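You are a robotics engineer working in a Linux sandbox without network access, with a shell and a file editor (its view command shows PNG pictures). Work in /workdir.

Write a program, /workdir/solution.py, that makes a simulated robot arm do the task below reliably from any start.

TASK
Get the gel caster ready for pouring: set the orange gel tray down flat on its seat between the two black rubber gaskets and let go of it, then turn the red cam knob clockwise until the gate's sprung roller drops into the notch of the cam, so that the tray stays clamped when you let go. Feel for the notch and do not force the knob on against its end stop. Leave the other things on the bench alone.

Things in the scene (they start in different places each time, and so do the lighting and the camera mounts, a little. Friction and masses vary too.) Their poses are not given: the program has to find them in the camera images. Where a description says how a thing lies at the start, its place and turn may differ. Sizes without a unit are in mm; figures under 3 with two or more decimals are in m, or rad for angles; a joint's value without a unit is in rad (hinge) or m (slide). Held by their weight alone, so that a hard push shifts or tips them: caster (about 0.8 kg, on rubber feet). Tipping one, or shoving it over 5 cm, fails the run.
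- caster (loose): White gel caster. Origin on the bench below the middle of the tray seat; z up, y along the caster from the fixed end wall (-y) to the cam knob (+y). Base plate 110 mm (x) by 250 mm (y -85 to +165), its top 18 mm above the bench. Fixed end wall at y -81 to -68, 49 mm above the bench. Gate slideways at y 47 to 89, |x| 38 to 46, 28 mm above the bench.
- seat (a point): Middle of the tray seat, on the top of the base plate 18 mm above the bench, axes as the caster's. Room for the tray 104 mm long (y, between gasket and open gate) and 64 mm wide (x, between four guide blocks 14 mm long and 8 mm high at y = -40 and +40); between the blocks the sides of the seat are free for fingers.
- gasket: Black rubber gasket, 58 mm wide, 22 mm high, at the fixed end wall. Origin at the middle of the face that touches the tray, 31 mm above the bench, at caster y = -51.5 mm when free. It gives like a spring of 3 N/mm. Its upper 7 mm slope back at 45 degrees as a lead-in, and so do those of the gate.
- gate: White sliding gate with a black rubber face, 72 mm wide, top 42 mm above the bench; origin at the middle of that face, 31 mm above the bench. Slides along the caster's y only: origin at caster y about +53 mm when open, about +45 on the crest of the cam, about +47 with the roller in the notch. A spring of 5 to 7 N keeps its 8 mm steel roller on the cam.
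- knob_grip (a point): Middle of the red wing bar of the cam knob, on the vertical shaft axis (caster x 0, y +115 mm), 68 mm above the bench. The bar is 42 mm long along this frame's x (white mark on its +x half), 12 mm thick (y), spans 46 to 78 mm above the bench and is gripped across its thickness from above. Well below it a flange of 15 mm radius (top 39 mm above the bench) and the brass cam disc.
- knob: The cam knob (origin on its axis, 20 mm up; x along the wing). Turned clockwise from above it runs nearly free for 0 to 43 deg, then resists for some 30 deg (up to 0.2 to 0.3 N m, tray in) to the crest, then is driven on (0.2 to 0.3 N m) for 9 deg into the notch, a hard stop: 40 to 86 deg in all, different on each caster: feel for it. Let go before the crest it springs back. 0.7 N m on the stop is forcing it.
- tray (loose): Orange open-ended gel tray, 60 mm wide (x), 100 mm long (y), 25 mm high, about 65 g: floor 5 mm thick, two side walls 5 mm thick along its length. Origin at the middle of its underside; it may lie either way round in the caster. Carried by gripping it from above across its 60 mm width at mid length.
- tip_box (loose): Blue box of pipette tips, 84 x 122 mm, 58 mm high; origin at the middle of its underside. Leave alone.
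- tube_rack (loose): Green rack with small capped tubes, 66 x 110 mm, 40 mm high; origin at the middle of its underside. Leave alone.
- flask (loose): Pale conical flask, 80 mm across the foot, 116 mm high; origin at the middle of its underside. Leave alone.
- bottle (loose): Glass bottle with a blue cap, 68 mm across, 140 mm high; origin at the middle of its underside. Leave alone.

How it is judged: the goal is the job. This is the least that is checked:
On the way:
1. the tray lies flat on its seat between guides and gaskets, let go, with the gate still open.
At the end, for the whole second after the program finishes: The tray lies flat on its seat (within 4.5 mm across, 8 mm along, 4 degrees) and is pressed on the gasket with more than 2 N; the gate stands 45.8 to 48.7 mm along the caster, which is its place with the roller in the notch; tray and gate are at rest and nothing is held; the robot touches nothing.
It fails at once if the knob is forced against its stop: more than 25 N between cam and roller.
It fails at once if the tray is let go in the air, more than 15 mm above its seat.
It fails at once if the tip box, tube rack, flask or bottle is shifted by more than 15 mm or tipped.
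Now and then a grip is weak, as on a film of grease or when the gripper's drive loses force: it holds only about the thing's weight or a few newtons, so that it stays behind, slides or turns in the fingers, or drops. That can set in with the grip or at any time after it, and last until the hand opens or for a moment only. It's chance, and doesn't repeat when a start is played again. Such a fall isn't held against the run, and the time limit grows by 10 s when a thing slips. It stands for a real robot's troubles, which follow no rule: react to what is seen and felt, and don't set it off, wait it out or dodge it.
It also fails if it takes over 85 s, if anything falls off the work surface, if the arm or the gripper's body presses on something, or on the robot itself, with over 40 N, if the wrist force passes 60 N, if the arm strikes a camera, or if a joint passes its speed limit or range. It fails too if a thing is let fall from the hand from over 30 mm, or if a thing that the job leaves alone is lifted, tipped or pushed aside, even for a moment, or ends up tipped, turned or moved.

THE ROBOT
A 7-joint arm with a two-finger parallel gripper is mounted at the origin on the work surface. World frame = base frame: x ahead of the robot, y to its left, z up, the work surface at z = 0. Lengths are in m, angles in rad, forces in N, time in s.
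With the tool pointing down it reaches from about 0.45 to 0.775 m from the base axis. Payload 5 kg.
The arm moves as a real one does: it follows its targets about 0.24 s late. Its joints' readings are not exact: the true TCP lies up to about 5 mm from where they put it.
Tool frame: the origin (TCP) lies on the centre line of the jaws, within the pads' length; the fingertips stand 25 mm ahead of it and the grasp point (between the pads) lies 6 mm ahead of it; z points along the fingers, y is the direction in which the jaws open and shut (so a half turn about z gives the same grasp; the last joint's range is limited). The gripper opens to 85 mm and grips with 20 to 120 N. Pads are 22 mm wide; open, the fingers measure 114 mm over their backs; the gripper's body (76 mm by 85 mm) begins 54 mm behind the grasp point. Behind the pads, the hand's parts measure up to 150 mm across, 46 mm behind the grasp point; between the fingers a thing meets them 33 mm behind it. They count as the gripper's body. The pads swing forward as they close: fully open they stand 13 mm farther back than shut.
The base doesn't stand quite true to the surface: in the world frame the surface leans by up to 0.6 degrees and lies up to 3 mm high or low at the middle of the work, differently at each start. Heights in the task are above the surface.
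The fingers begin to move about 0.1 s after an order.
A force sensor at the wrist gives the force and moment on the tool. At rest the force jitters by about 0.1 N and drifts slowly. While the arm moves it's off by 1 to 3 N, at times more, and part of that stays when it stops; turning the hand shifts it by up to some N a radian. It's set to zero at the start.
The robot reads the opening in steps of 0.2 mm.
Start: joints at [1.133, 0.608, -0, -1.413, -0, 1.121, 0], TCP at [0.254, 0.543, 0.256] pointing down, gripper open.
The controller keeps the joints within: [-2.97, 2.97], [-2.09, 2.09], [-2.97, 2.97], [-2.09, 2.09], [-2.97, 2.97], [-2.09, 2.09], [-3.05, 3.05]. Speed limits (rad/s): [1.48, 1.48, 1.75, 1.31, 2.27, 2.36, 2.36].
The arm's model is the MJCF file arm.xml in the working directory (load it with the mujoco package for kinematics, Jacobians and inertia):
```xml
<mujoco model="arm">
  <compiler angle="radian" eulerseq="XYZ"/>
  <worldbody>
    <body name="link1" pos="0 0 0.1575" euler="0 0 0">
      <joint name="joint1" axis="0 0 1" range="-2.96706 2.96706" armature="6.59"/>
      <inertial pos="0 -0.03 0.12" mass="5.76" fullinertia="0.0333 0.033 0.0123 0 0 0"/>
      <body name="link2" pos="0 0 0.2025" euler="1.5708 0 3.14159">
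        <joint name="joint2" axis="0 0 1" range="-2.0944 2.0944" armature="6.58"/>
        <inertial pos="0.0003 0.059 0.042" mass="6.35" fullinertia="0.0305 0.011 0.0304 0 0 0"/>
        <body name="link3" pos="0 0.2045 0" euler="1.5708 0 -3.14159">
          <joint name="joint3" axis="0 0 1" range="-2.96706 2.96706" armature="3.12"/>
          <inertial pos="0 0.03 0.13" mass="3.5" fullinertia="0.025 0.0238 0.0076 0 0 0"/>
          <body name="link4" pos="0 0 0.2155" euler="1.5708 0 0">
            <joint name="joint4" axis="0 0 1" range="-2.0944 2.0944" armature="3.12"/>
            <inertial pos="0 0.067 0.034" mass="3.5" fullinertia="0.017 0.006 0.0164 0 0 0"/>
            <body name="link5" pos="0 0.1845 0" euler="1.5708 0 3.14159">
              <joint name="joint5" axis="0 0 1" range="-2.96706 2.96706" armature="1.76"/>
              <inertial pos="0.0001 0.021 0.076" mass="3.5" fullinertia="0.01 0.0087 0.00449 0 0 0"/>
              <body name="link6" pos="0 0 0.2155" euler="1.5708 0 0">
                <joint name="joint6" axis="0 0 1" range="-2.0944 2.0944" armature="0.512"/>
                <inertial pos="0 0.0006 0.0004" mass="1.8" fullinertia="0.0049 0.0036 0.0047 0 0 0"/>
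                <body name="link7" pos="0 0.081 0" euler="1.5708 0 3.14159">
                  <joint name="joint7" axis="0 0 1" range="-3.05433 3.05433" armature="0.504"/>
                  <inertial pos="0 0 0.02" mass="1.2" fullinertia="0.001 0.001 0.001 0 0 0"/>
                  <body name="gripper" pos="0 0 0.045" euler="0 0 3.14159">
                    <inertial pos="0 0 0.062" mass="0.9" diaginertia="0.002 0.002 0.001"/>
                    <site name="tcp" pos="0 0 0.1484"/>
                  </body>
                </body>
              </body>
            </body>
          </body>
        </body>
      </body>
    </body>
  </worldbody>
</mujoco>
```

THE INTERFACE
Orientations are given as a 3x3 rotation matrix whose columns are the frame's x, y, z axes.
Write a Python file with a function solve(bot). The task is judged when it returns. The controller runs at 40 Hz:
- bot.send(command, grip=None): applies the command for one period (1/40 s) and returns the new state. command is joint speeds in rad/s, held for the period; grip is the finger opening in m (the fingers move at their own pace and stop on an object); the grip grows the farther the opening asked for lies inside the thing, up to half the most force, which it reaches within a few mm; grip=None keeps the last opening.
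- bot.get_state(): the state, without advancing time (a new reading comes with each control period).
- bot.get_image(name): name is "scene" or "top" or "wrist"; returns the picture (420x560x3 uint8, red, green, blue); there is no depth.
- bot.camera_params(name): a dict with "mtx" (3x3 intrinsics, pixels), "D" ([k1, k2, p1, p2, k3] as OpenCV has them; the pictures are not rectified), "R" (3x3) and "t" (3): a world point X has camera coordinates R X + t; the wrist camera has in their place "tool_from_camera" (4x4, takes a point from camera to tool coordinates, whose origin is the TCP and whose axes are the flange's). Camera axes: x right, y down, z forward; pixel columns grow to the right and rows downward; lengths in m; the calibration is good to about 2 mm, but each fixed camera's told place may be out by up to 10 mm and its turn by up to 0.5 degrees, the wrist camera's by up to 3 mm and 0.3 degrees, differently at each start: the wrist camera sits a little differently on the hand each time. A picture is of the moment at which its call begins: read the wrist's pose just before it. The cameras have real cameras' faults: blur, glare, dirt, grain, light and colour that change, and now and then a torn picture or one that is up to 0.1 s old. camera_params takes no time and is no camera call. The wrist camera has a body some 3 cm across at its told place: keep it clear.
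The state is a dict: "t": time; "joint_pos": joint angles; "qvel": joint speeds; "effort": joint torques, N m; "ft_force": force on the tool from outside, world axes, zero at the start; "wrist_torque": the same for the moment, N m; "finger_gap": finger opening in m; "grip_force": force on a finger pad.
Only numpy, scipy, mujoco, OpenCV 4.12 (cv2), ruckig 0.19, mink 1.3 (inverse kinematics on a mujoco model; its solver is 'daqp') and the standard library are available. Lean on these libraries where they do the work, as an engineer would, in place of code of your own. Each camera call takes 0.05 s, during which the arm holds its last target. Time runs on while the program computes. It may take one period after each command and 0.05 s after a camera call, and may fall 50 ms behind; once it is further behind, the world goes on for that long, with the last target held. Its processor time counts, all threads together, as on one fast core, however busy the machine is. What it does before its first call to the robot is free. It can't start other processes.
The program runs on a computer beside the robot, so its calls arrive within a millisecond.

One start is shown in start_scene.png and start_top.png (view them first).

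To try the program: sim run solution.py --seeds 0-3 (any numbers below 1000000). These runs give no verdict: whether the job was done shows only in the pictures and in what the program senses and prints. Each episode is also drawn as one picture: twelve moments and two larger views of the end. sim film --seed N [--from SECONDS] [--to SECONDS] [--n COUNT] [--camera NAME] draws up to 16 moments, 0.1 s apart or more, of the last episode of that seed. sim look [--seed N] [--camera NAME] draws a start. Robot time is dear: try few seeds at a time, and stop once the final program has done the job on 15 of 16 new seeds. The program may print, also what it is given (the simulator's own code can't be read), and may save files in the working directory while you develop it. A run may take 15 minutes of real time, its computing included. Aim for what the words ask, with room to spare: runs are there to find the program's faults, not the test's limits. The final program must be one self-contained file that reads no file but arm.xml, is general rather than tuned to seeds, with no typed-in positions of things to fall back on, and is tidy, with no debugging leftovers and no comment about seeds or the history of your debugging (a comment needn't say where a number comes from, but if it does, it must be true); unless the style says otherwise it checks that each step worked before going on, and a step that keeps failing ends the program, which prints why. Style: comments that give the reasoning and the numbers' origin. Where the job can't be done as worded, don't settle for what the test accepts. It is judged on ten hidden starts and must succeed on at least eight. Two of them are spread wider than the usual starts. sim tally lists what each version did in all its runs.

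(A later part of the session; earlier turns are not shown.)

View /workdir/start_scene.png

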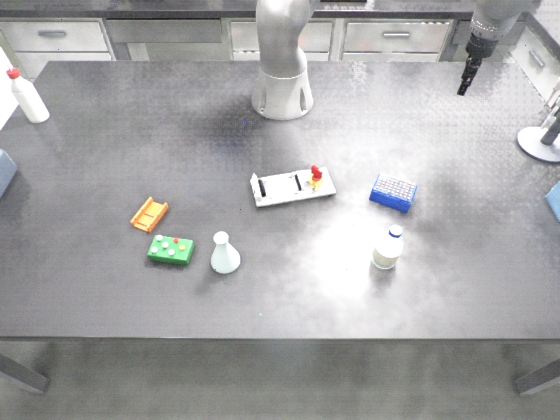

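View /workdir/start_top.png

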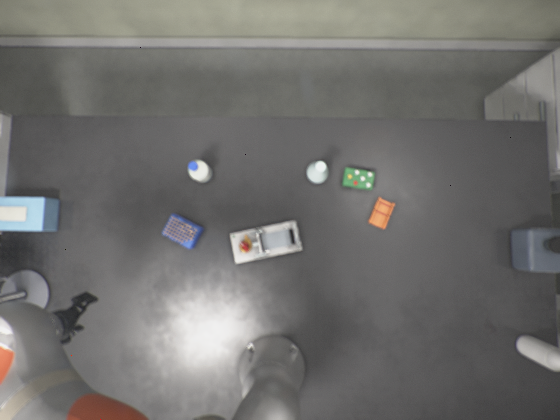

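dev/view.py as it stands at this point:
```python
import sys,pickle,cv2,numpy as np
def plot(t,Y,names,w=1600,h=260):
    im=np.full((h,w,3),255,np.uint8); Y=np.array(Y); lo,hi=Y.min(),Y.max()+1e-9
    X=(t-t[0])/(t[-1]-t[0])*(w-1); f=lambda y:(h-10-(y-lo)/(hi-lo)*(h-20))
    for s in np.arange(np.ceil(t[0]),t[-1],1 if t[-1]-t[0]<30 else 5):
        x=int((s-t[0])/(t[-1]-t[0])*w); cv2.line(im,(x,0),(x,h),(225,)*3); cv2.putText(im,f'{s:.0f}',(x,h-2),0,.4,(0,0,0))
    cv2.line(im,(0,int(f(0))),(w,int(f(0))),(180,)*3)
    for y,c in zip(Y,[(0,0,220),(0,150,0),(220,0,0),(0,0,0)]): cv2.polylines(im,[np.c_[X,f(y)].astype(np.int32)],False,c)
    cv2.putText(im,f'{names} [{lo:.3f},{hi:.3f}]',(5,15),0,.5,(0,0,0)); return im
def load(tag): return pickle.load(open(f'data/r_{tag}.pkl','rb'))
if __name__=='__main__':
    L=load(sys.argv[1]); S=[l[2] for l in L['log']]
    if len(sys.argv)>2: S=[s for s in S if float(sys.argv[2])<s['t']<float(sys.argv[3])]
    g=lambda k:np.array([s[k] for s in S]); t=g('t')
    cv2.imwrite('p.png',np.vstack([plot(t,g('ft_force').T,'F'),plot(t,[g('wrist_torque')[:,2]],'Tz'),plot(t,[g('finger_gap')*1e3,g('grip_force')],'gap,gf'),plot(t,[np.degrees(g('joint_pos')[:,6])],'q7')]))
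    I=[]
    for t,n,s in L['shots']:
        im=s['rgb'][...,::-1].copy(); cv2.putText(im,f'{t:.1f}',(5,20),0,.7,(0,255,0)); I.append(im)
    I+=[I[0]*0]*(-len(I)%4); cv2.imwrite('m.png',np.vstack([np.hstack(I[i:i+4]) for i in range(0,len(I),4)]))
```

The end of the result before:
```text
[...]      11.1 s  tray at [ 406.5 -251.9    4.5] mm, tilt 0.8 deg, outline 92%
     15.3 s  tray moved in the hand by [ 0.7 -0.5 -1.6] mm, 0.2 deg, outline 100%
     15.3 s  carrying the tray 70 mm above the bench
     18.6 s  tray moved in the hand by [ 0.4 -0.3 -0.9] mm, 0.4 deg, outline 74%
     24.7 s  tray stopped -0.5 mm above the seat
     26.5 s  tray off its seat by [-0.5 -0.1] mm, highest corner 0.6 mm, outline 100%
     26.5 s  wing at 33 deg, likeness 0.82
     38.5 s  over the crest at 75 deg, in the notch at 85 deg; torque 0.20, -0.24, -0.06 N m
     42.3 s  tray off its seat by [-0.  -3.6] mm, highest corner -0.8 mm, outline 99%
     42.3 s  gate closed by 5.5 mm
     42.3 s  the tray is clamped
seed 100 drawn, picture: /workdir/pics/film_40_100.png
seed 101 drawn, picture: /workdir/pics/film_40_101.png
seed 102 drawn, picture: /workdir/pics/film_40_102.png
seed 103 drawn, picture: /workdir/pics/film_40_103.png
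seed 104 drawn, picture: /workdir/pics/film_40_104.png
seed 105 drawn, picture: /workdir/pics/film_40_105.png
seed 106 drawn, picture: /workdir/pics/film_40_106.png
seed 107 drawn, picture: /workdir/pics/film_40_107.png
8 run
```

```bash
cd /workdir; sim run solution.py --seeds 108-115; python3 - <<'E'
import sys; sys.path[:0]=['.','dev']
from view import *
O=[]
for tag in ('18390_862','18034_232'):
    S=[l[2] for l in load(tag)['log']]; S=[s for s in S if 14<s['t']<28]; g=lambda k:np.array([s[k] for s in S]); t=g('t')
    O+=[plot(t,g('ft_force').T,'F',h=220),plot(t,[g('finger_gap')*1e3,g('grip_force')],'gap,gf',h=150)]
cv2.imwrite('p.png',np.vstack(O))
import glob
I=[cv2.resize(cv2.imread(sorted(glob.glob(f'pics/film_*_{s}.png'))[-1])[675:],(800,300))[:,100:700] for s in range(100,116)]
cv2.imwrite('m.png',np.vstack([np.hstack(I[i:i+4]) for i in range(0,16,4)]))
E
```

View /workdir/p.png

View /workdir/m.png

```text
seed 108: ran (43.78 s, 0.12 s of it while the program computed)
  peaks (forces smoothed over 0.04 s; joint_speed as a share of its limit): {'wrist_N': 15.72, 'joint_speed': 0.71}
  printed:
      6.6 s  caster at [476.5 -38.3   2.1] mm, outline 100%
     11.8 s  tray at [ 578.6 -284.     1.5] mm, tilt 0.3 deg, outline 100%
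     16.0 s  tray moved in the hand by [0.2 0.6 1.1] mm, 0.5 deg, outline 100%
     16.0 s  carrying the tray 70 mm above the bench
     19.1 s  tray moved in the hand by [ 0.2 -0.3 -0.3] mm, 0.2 deg, outline 100%
     24.9 s  tray stopped 0.6 mm above the seat
     26.7 s  tray off its seat by [-0.1 -0.4] mm, highest corner 0.6 mm, outline 100%
     26.7 s  wing at 34 deg, likeness 0.82
     38.5 s  over the crest at 77 deg, in the notch at 85 deg; torque 0.30, -0.13, 0.05 N m
     42.3 s  tray off its seat by [ 0.2 -3.5] mm, highest corner 0.1 mm, outline 100%
     42.3 s  gate closed by 5.8 mm
     42.3 s  the tray is clamped
seed 109: ran (43.31 s, 0.16 s of it while the program computed)
  peaks (forces smoothed over 0.04 s; joint_speed as a share of its limit): {'wrist_N': 22.99, 'joint_speed': 0.71}
  printed:
      6.4 s  caster at [483.3  45.    4.1] mm, outline 100%
     12.0 s  tray at [ 390.9 -280.     7.1] mm, tilt 0.4 deg, outline 99%
     16.2 s  tray moved in the hand by [-0.4  0.4  0.5] mm, 0.6 deg, outline 98%
     16.2 s  carrying the tray 70 mm above the bench
     19.6 s  tray moved in the hand by [ 0.2 -0.6 -0.5] mm, 0.3 deg, outline 90%
     25.1 s  tray stopped 1.1 mm above the seat
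     26.9 s  tray off its seat by [0.1 0.1] mm, highest corner 1.4 mm, outline 100%
     26.9 s  wing at 33 deg, likeness 0.88
     38.1 s  over the crest at 71 deg, in the notch at 79 deg; torque 0.31, -0.12, 0.06 N m
     41.9 s  tray off its seat by [ 0.1 -2.8] mm, highest corner 1.4 mm, outline 100%
     41.9 s  gate closed by 5.8 mm
     41.9 s  the tray is clamped
seed 110: ran (41.7 s, 0.4 s of it while the program computed)
  peaks (forces smoothed over 0.04 s; joint_speed as a share of its limit): {'wrist_N': 18.74, 'joint_speed': 0.71}
  printed:
      6.8 s  caster at [525.7  -2.2   3.4] mm, outline 100%
     11.9 s  tray at [ 388.9 -372.2    1.6] mm, tilt 0.7 deg, outline 99%
     16.0 s  tray moved in the hand by [0.1 0.1 1.1] mm, 0.1 deg, outline 100%
     16.0 s  carrying the tray 70 mm above the bench
     19.6 s  tray moved in the hand by [ 0.1 -0.2 -1.2] mm, 0.1 deg, outline 95%
     25.2 s  tray stopped 0.9 mm above the seat
     27.1 s  tray off its seat by [0.2 0. ] mm, highest corner 2.2 mm, outline 100%
     27.1 s  wing at 34 deg, likeness 0.86
     36.8 s  over the crest at 44 deg, in the notch at 54 deg; torque 0.18, -0.28, -0.10 N m
     40.2 s  tray off its seat by [ 0.2 -3.5] mm, highest corner 1.3 mm, outline 99%
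     40.2 s  gate closed by 5.8 mm
     40.2 s  the tray is clamped
seed 111: ran (42.78 s, 0.23 s of it while the program computed)
  peaks (forces smoothed over 0.04 s; joint_speed as a share of its limit): {'wrist_N': 20.89, 'joint_speed': 0.71}
  printed:
      6.5 s  caster at [438.5  61.9   4.9] mm, outline 100%
     10.8 s  tray at [ 460.2 -177.8    7.1] mm, tilt 0.8 deg, outline 99%
     14.9 s  tray moved in the hand by [ 0.4 -0.2  0.1] mm, 0.3 deg, outline 98%
     14.9 s  carrying the tray 70 mm above the bench
     18.3 s  tray moved in the hand by [ 0.4 -0.1 -1.6] mm, 0.0 deg, outline 88%
     24.0 s  tray stopped 0.1 mm above the seat
     25.9 s  tray off its seat by [-0.1  2.5] mm, highest corner 0.7 mm, outline 100%
     25.9 s  wing at 32 deg, likeness 0.85
     37.5 s  over the crest at 74 deg, in the notch at 82 deg; torque 0.29, -0.14, 0.04 N m
     41.3 s  tray off its seat by [ 0.2 -3.1] mm, highest corner 0.9 mm, outline 100%
     41.3 s  gate closed by 5.8 mm
     41.3 s  the tray is clamped
seed 112: ran (42.13 s, 0.38 s of it while the program computed)
  peaks (forces smoothed over 0.04 s; joint_speed as a share of its limit): {'wrist_N': 12.87, 'joint_speed': 0.71}
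  printed:
      6.4 s  caster at [6.006e+02 1.130e+01 2.000e-01] mm, outline 100%
     11.8 s  tray at [ 582.7 -286.1    2.2] mm, tilt 0.2 deg, outline 100%
     16.0 s  tray moved in the hand by [0.6 0.4 0.6] mm, 0.2 deg, outline 100%
     16.0 s  carrying the tray 70 mm above the bench
     19.2 s  tray moved in the hand by [ 0.2 -0.3 -0.2] mm, 0.3 deg, outline 100%
     24.8 s  tray stopped 1.3 mm above the seat
     26.6 s  tray off its seat by [-0.4 -0.2] mm, highest corner 0.7 mm, outline 100%
     26.6 s  wing at 34 deg, likeness 0.84
     37.1 s  over the crest at 60 deg, in the notch at 68 deg; torque 0.32, -0.11, 0.08 N m
     40.7 s  tray off its seat by [ 0.  -3.2] mm, highest corner 1.8 mm, outline 100%
     40.7 s  gate closed by 5.5 mm
     40.7 s  the tray is clamped
seed 113: ran (42.17 s, 0.24 s of it while the program computed)
  peaks (forces smoothed over 0.04 s; joint_speed as a share of its limit): {'wrist_N': 10.88, 'joint_speed': 0.71}
  printed:
      6.6 s  caster at [537.5 -42.7   5.7] mm, outline 100%
     11.5 s  tray at [ 557.5 -391.3    4.7] mm, tilt 0.1 deg, outline 99%
     15.7 s  tray moved in the hand by [-0.3  0.7  0.3] mm, 0.3 deg, outline 98%
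     15.7 s  carrying the tray 160 mm above the bench
     20.8 s  tray moved in the hand by [-0.1  0.  -0.5] mm, 0.1 deg, outline 81%
     26.6 s  tray stopped 0.1 mm above the seat
     28.4 s  tray off its seat by [ 0.3 -0.4] mm, highest corner 0.7 mm, outline 100%
     28.4 s  wing at 33 deg, likeness 0.81
     37.3 s  over the crest at 39 deg, in the notch at 46 deg; torque 0.35, -0.07, 0.12 N m
     40.7 s  tray off its seat by [ 0.3 -3.1] mm, highest corner 0.8 mm, outline 100%
     40.7 s  gate closed by 5.5 mm
     40.7 s  the tray is clamped
seed 114: ran (42.18 s, 0.38 s of it while the program computed)
  peaks (forces smoothed over 0.04 s; joint_speed as a share of its limit): {'wrist_N': 13.94, 'joint_speed': 0.71}
  printed:
      7.0 s  caster at [ 5.472e+02 -1.272e+02  2.000e-01] mm, outline 100%
     12.5 s  tray at [ 551.1 -317.1    1.6] mm, tilt 0.2 deg, outline 100%
     16.6 s  tray moved in the hand by [0.3 0.4 0.3] mm, 0.2 deg, outline 100%
     16.6 s  carrying the tray 70 mm above the bench
     19.6 s  tray moved in the hand by [ 0.1 -0.1 -0.3] mm, 0.6 deg, outline 86%
     25.3 s  tray stopped 0.6 mm above the seat
     27.1 s  tray off its seat by [-0.1 -1. ] mm, highest corner 0.2 mm, outline 100%
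     27.1 s  wing at 32 deg, likeness 0.79
     37.1 s  over the crest at 52 deg, in the notch at 60 deg; torque 0.34, -0.08, 0.10 N m
     40.7 s  tray off its seat by [-0.  -3.3] mm, highest corner -0.2 mm, outline 100%
     40.7 s  gate closed by 5.5 mm
     40.7 s  the tray is clamped
seed 115: ran (42.98 s, 0.35 s of it while the program computed)
  peaks (forces smoothed over 0.04 s; joint_speed as a share of its limit): {'wrist_N': 17.12, 'joint_speed': 0.71}
  printed:
      6.6 s  caster at [ 5.981e+02 -1.400e+01 -2.000e-01] mm, outline 100%
     10.8 s  tray at [ 459.4 -285.2    1.4] mm, tilt 0.7 deg, outline 100%
     15.0 s  tray moved in the hand by [ 0.1 -0.1  0.5] mm, 0.2 deg, outline 100%
     15.0 s  carrying the tray 70 mm above the bench
     18.6 s  tray moved in the hand by [ 0.2 -0.5 -1. ] mm, 0.0 deg, outline 93%
     24.2 s  tray stopped 0.9 mm above the seat
     26.0 s  tray off its seat by [-0.4 -1.8] mm, highest corner 0.2 mm, outline 100%
     26.0 s  wing at 35 deg, likeness 0.83
     37.7 s  over the crest at 76 deg, in the notch at 84 deg; torque 0.34, -0.08, 0.11 N m
     41.5 s  tray off its seat by [-0.2 -3. ] mm, highest corner 0.6 mm, outline 100%
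     41.5 s  gate closed by 5.8 mm
     41.5 s  the tray is clamped
seed 108 drawn, picture: /workdir/pics/film_48_108.png
seed 109 drawn, picture: /workdir/pics/film_48_109.png
seed 110 drawn, picture: /workdir/pics/film_48_110.png
seed 111 drawn, picture: /workdir/pics/film_48_111.png
seed 112 drawn, picture: /workdir/pics/film_48_112.png
seed 113 drawn, picture: /workdir/pics/film_48_113.png
seed 114 drawn, picture: /workdir/pics/film_48_114.png
seed 115 drawn, picture: /workdir/pics/film_48_115.png
8 run
```

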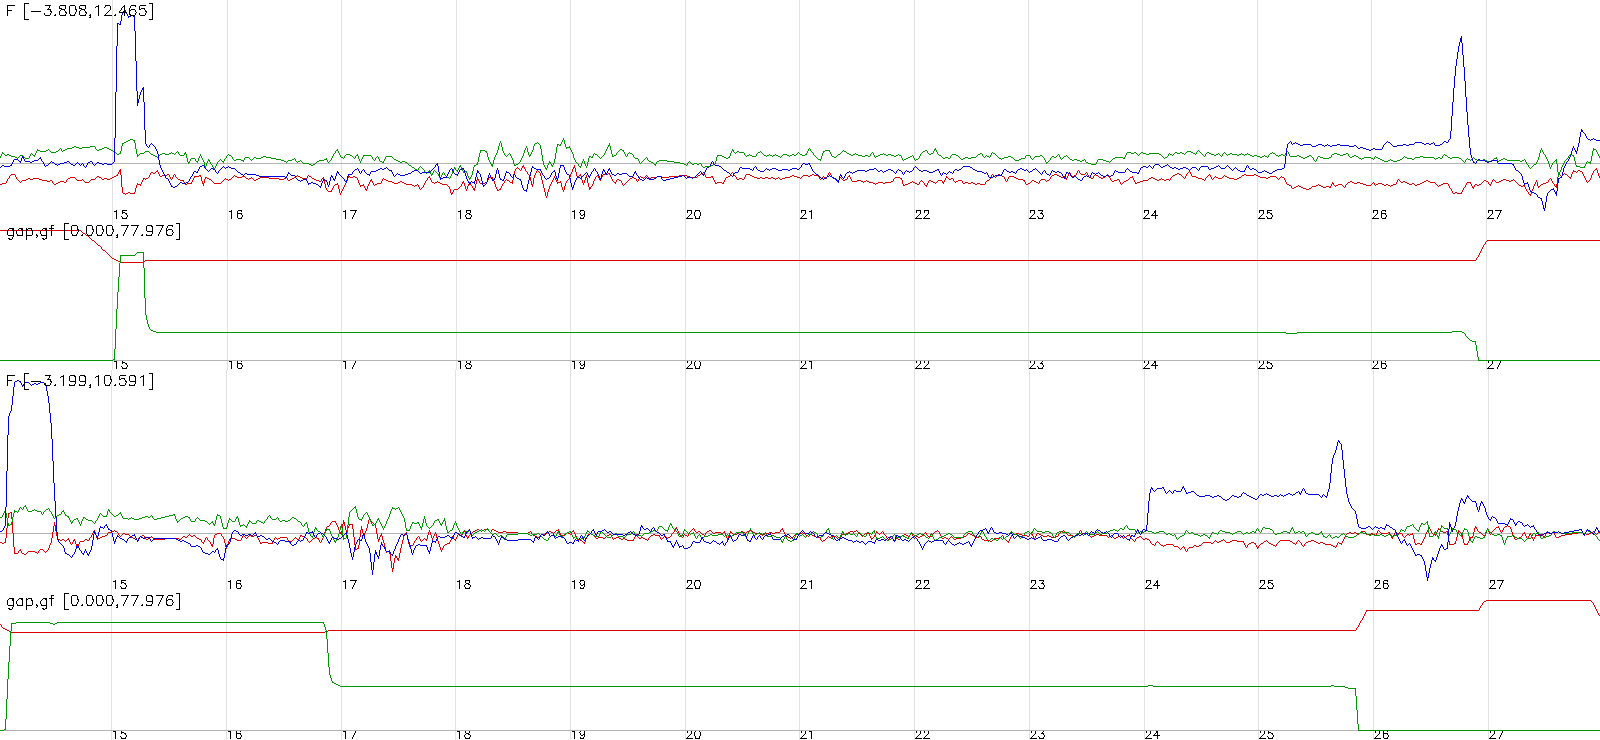

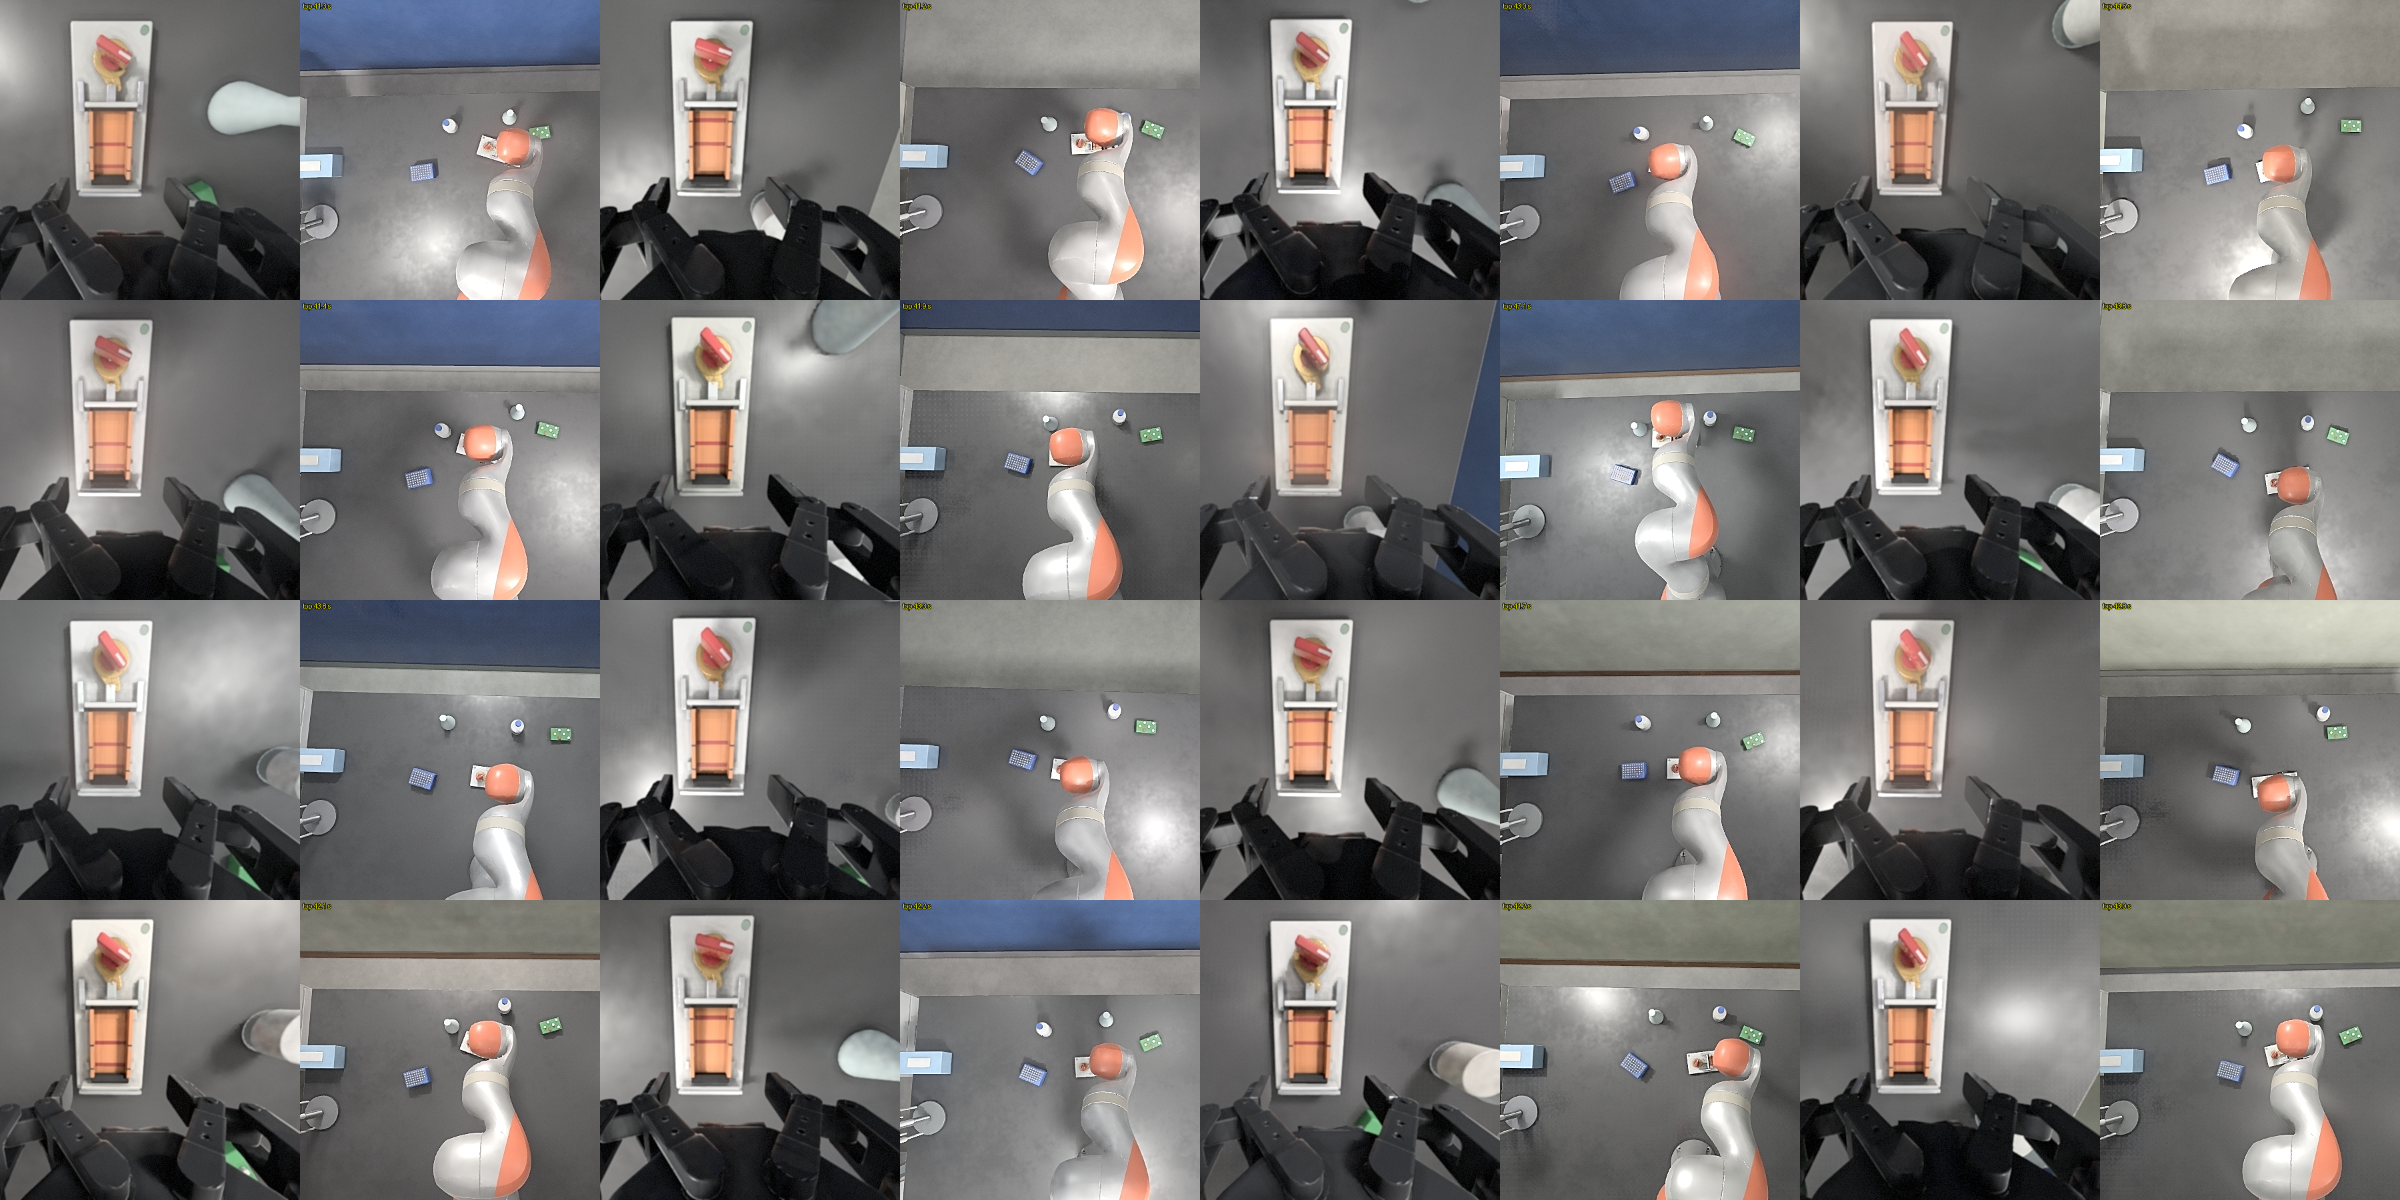

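```bash
cd /workdir; sed -n '1,125p' solution.py; grep -n -i -E "seed|debug|pickle|open\(" solution.py; sim tally
```

```text
"""Seat the gel tray in the caster and clamp it with the cam knob.

The fixed cameras find caster and tray to a centimetre or two.  The wrist camera
then fits their outlines to under a millimetre.  The tray is set down by touch,
and the knob is turned by the feel of its torque.  Every step is checked, and
what comes next is decided from what is then seen.

Units are m, rad, N and s.  Frames are 4x4 matrices.  Sizes of things are from the
task's description unless a comment says otherwise.
"""
import cv2
import mink
import mujoco
import numpy as np
from ruckig import InputParameter, Ruckig, Trajectory
from scipy.interpolate import CubicSpline
from scipy.ndimage import gaussian_filter1d
from scipy.optimize import least_squares
from scipy.spatial.transform import Rotation

MM, DEG = 1e-3, np.pi / 180
DT = 1 / 40
JOINT_SPEED = 0.75 * np.array([1.48, 1.48, 1.75, 1.31, 2.27, 2.36, 2.36])    # of the limits
JOINT_RANGE = np.array([2.97, 2.09, 2.97, 2.09, 2.97, 2.09, 3.05]) - 0.01
WRIST_RANGE = 2.85              # the last joint's, with room for small corrections

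SEAT = (0, 0.75 * MM, 18 * MM)  # in the caster: midway between gasket (-51.5) and open gate (+53)
KNOB_Y = 115 * MM
SAFE_Z = 170 * MM               # TCP height at which the fingertips clear the 140 mm bottle
CARRY_Z = 70 * MM               # tray's underside: clears the 49 mm end wall even if it slides
                                # down all 19 mm by which the pads overlap it
CAMERA_AHEAD = 66 * MM          # wrist camera from the TCP along tool x, as camera_params has it
TRAY_WIDTH, TRAY_OPEN = 60 * MM, 78 * MM
WING_WIDTH, WING_OPEN = 12 * MM, 34 * MM
WEAK_GRIP = 15.0                # a sound grip reads about 60 N; 0.3 N m on 22 mm pads takes 14 N
LOOK_REACH = (0.44, 0.77)       # distances from the base axis at which the hand can point down
# Glare depends on where the camera stands, so each new attempt at a step looks from
# this far to the side.  Their number is the number of attempts.
SIDESTEPS = (0, 25 * MM, -25 * MM, 0, 25 * MM)


class Failure(Exception):
    """The job cannot go on."""


class Setback(Exception):
    """A step did not work; look again and repeat it."""


# ------------------------------------------------------------------ geometry

def frame(xyz=(0, 0, 0), rotvec=(0, 0, 0)):
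    T = np.eye(4)
    T[:3, :3] = cv2.Rodrigues(np.array(rotvec, float))[0]
    T[:3, 3] = xyz
    return T


def upright(x, y, z, yaw):
    return frame((x, y, z), (0, 0, yaw))


def apply(T, points):
    return np.asarray(points) @ T[:3, :3].T + T[:3, 3]


def heading(T):
    return np.arctan2(T[1, 0], T[0, 0])


def tilt(T):
    return np.arccos(min(1.0, abs(T[2, 2])))


def raised(T, dz):
    return frame((0, 0, dz)) @ T


def at_height(T, z):
    return raised(T, z - T[2, 3])


def wrap(angle, period=2 * np.pi):
    return (angle + period / 2) % period - period / 2


def boxes_mm(*rows):
    """Boxes given as (x0, x1, y0, y1, z0, z1) in mm."""
    return np.array(rows, float).reshape(-1, 3, 2) * MM


def rays_hit(origin, rays, boxes, reach=np.inf):
    """Which rays meet any of the boxes within `reach` ray lengths (slab test)."""
    t = (boxes - origin[:, None])[None] / (rays[:, None, :, None] + 1e-12)
    enter, leave = t.min(3).max(2), t.max(3).min(2)
    return ((enter < leave) & (leave > 0) & (enter < reach)).any(1)


HALF_TURN = upright(0, 0, 0, np.pi)
DOWN = frame(rotvec=(np.pi, 0, 0))          # tool pointing down, tool x along x
DOWN_ALONG_Y = upright(0, 0, 0, np.pi / 2) @ DOWN


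def fingertip_ahead(gap):
    """Fingertips ahead of the TCP: 25 mm shut, swinging back on an arc by 13 mm when open."""
    return 25 * MM - 13 * MM * (gap / (85 * MM)) ** 2


# The tool in the tray's frame: jaws across the width, fingertips 6 mm above the
# underside, which leaves room for the 3 mm doubt in the wrist camera's height.
TRAY_GRASP = raised(DOWN_ALONG_Y, 6 * MM + fingertip_ahead(TRAY_WIDTH))


# ----------------------------------------------------------------------- arm

class Arm:
    """Straight tool moves, streamed as joint speeds."""

    def __init__(self, bot):
        model = mujoco.MjModel.from_xml_path("arm.xml")
        self.config = mink.Configuration(model)
        self.tool_task = mink.FrameTask("tcp", "site", position_cost=1.0, orientation_cost=0.3)
        # The spare freedom is spent on keeping the elbow upright (third joint at zero).
        self.elbow_task = mink.PostureTask(model, cost=[0, 0, 0.1, 0, 0, 0, 0])
        self.elbow_task.set_target(np.zeros(7))
version 1, dev/p0.py: 1 runs, on seeds 1; peak wrist force 0 N, highest fall 0 mm, largest shift of a thing to be left alone 0 mm
version 2, dev/p1.py: 4 runs, on seeds 1-2,5-6; peak wrist force 2 N, highest fall 0 mm, largest shift of a thing to be left alone 0 mm
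version 3, dev/try.py: 1 runs, on seeds 1; peak wrist force 13 N, highest fall 0 mm, largest shift of a thing to be left alone 0 mm
version 4, dev/try.py: 6 runs, on seeds 10-15; peak wrist force 26 N, highest fall 0 mm, largest shift of a thing to be left alone 0 mm
version 5, dev/try.py: 6 runs, on seeds 16-21; peak wrist force 88 N, highest fall 26 mm, largest shift of a thing to be left alone 0 mm
version 6, dev/try.py: 4 runs, on seeds 16-17,21-22; peak wrist force 22 N, highest fall 44 mm, largest shift of a thing to be left alone 0 mm
version 7, dev/try.py: 5 runs, on seeds 23-27; peak wrist force 24 N, highest fall 20 mm, largest shift of a thing to be left alone 0 mm
version 8, dev/try.py: 5 runs, on seeds 24,30-33; peak wrist force 18 N, highest fall 0 mm, largest shift of a thing to be left alone 0 mm
version 9, solution.py as it stands: 16 runs, on seeds 100-115; peak wrist force 25 N, highest fall 0 mm, largest shift of a thing to be left alone 0 mm
```

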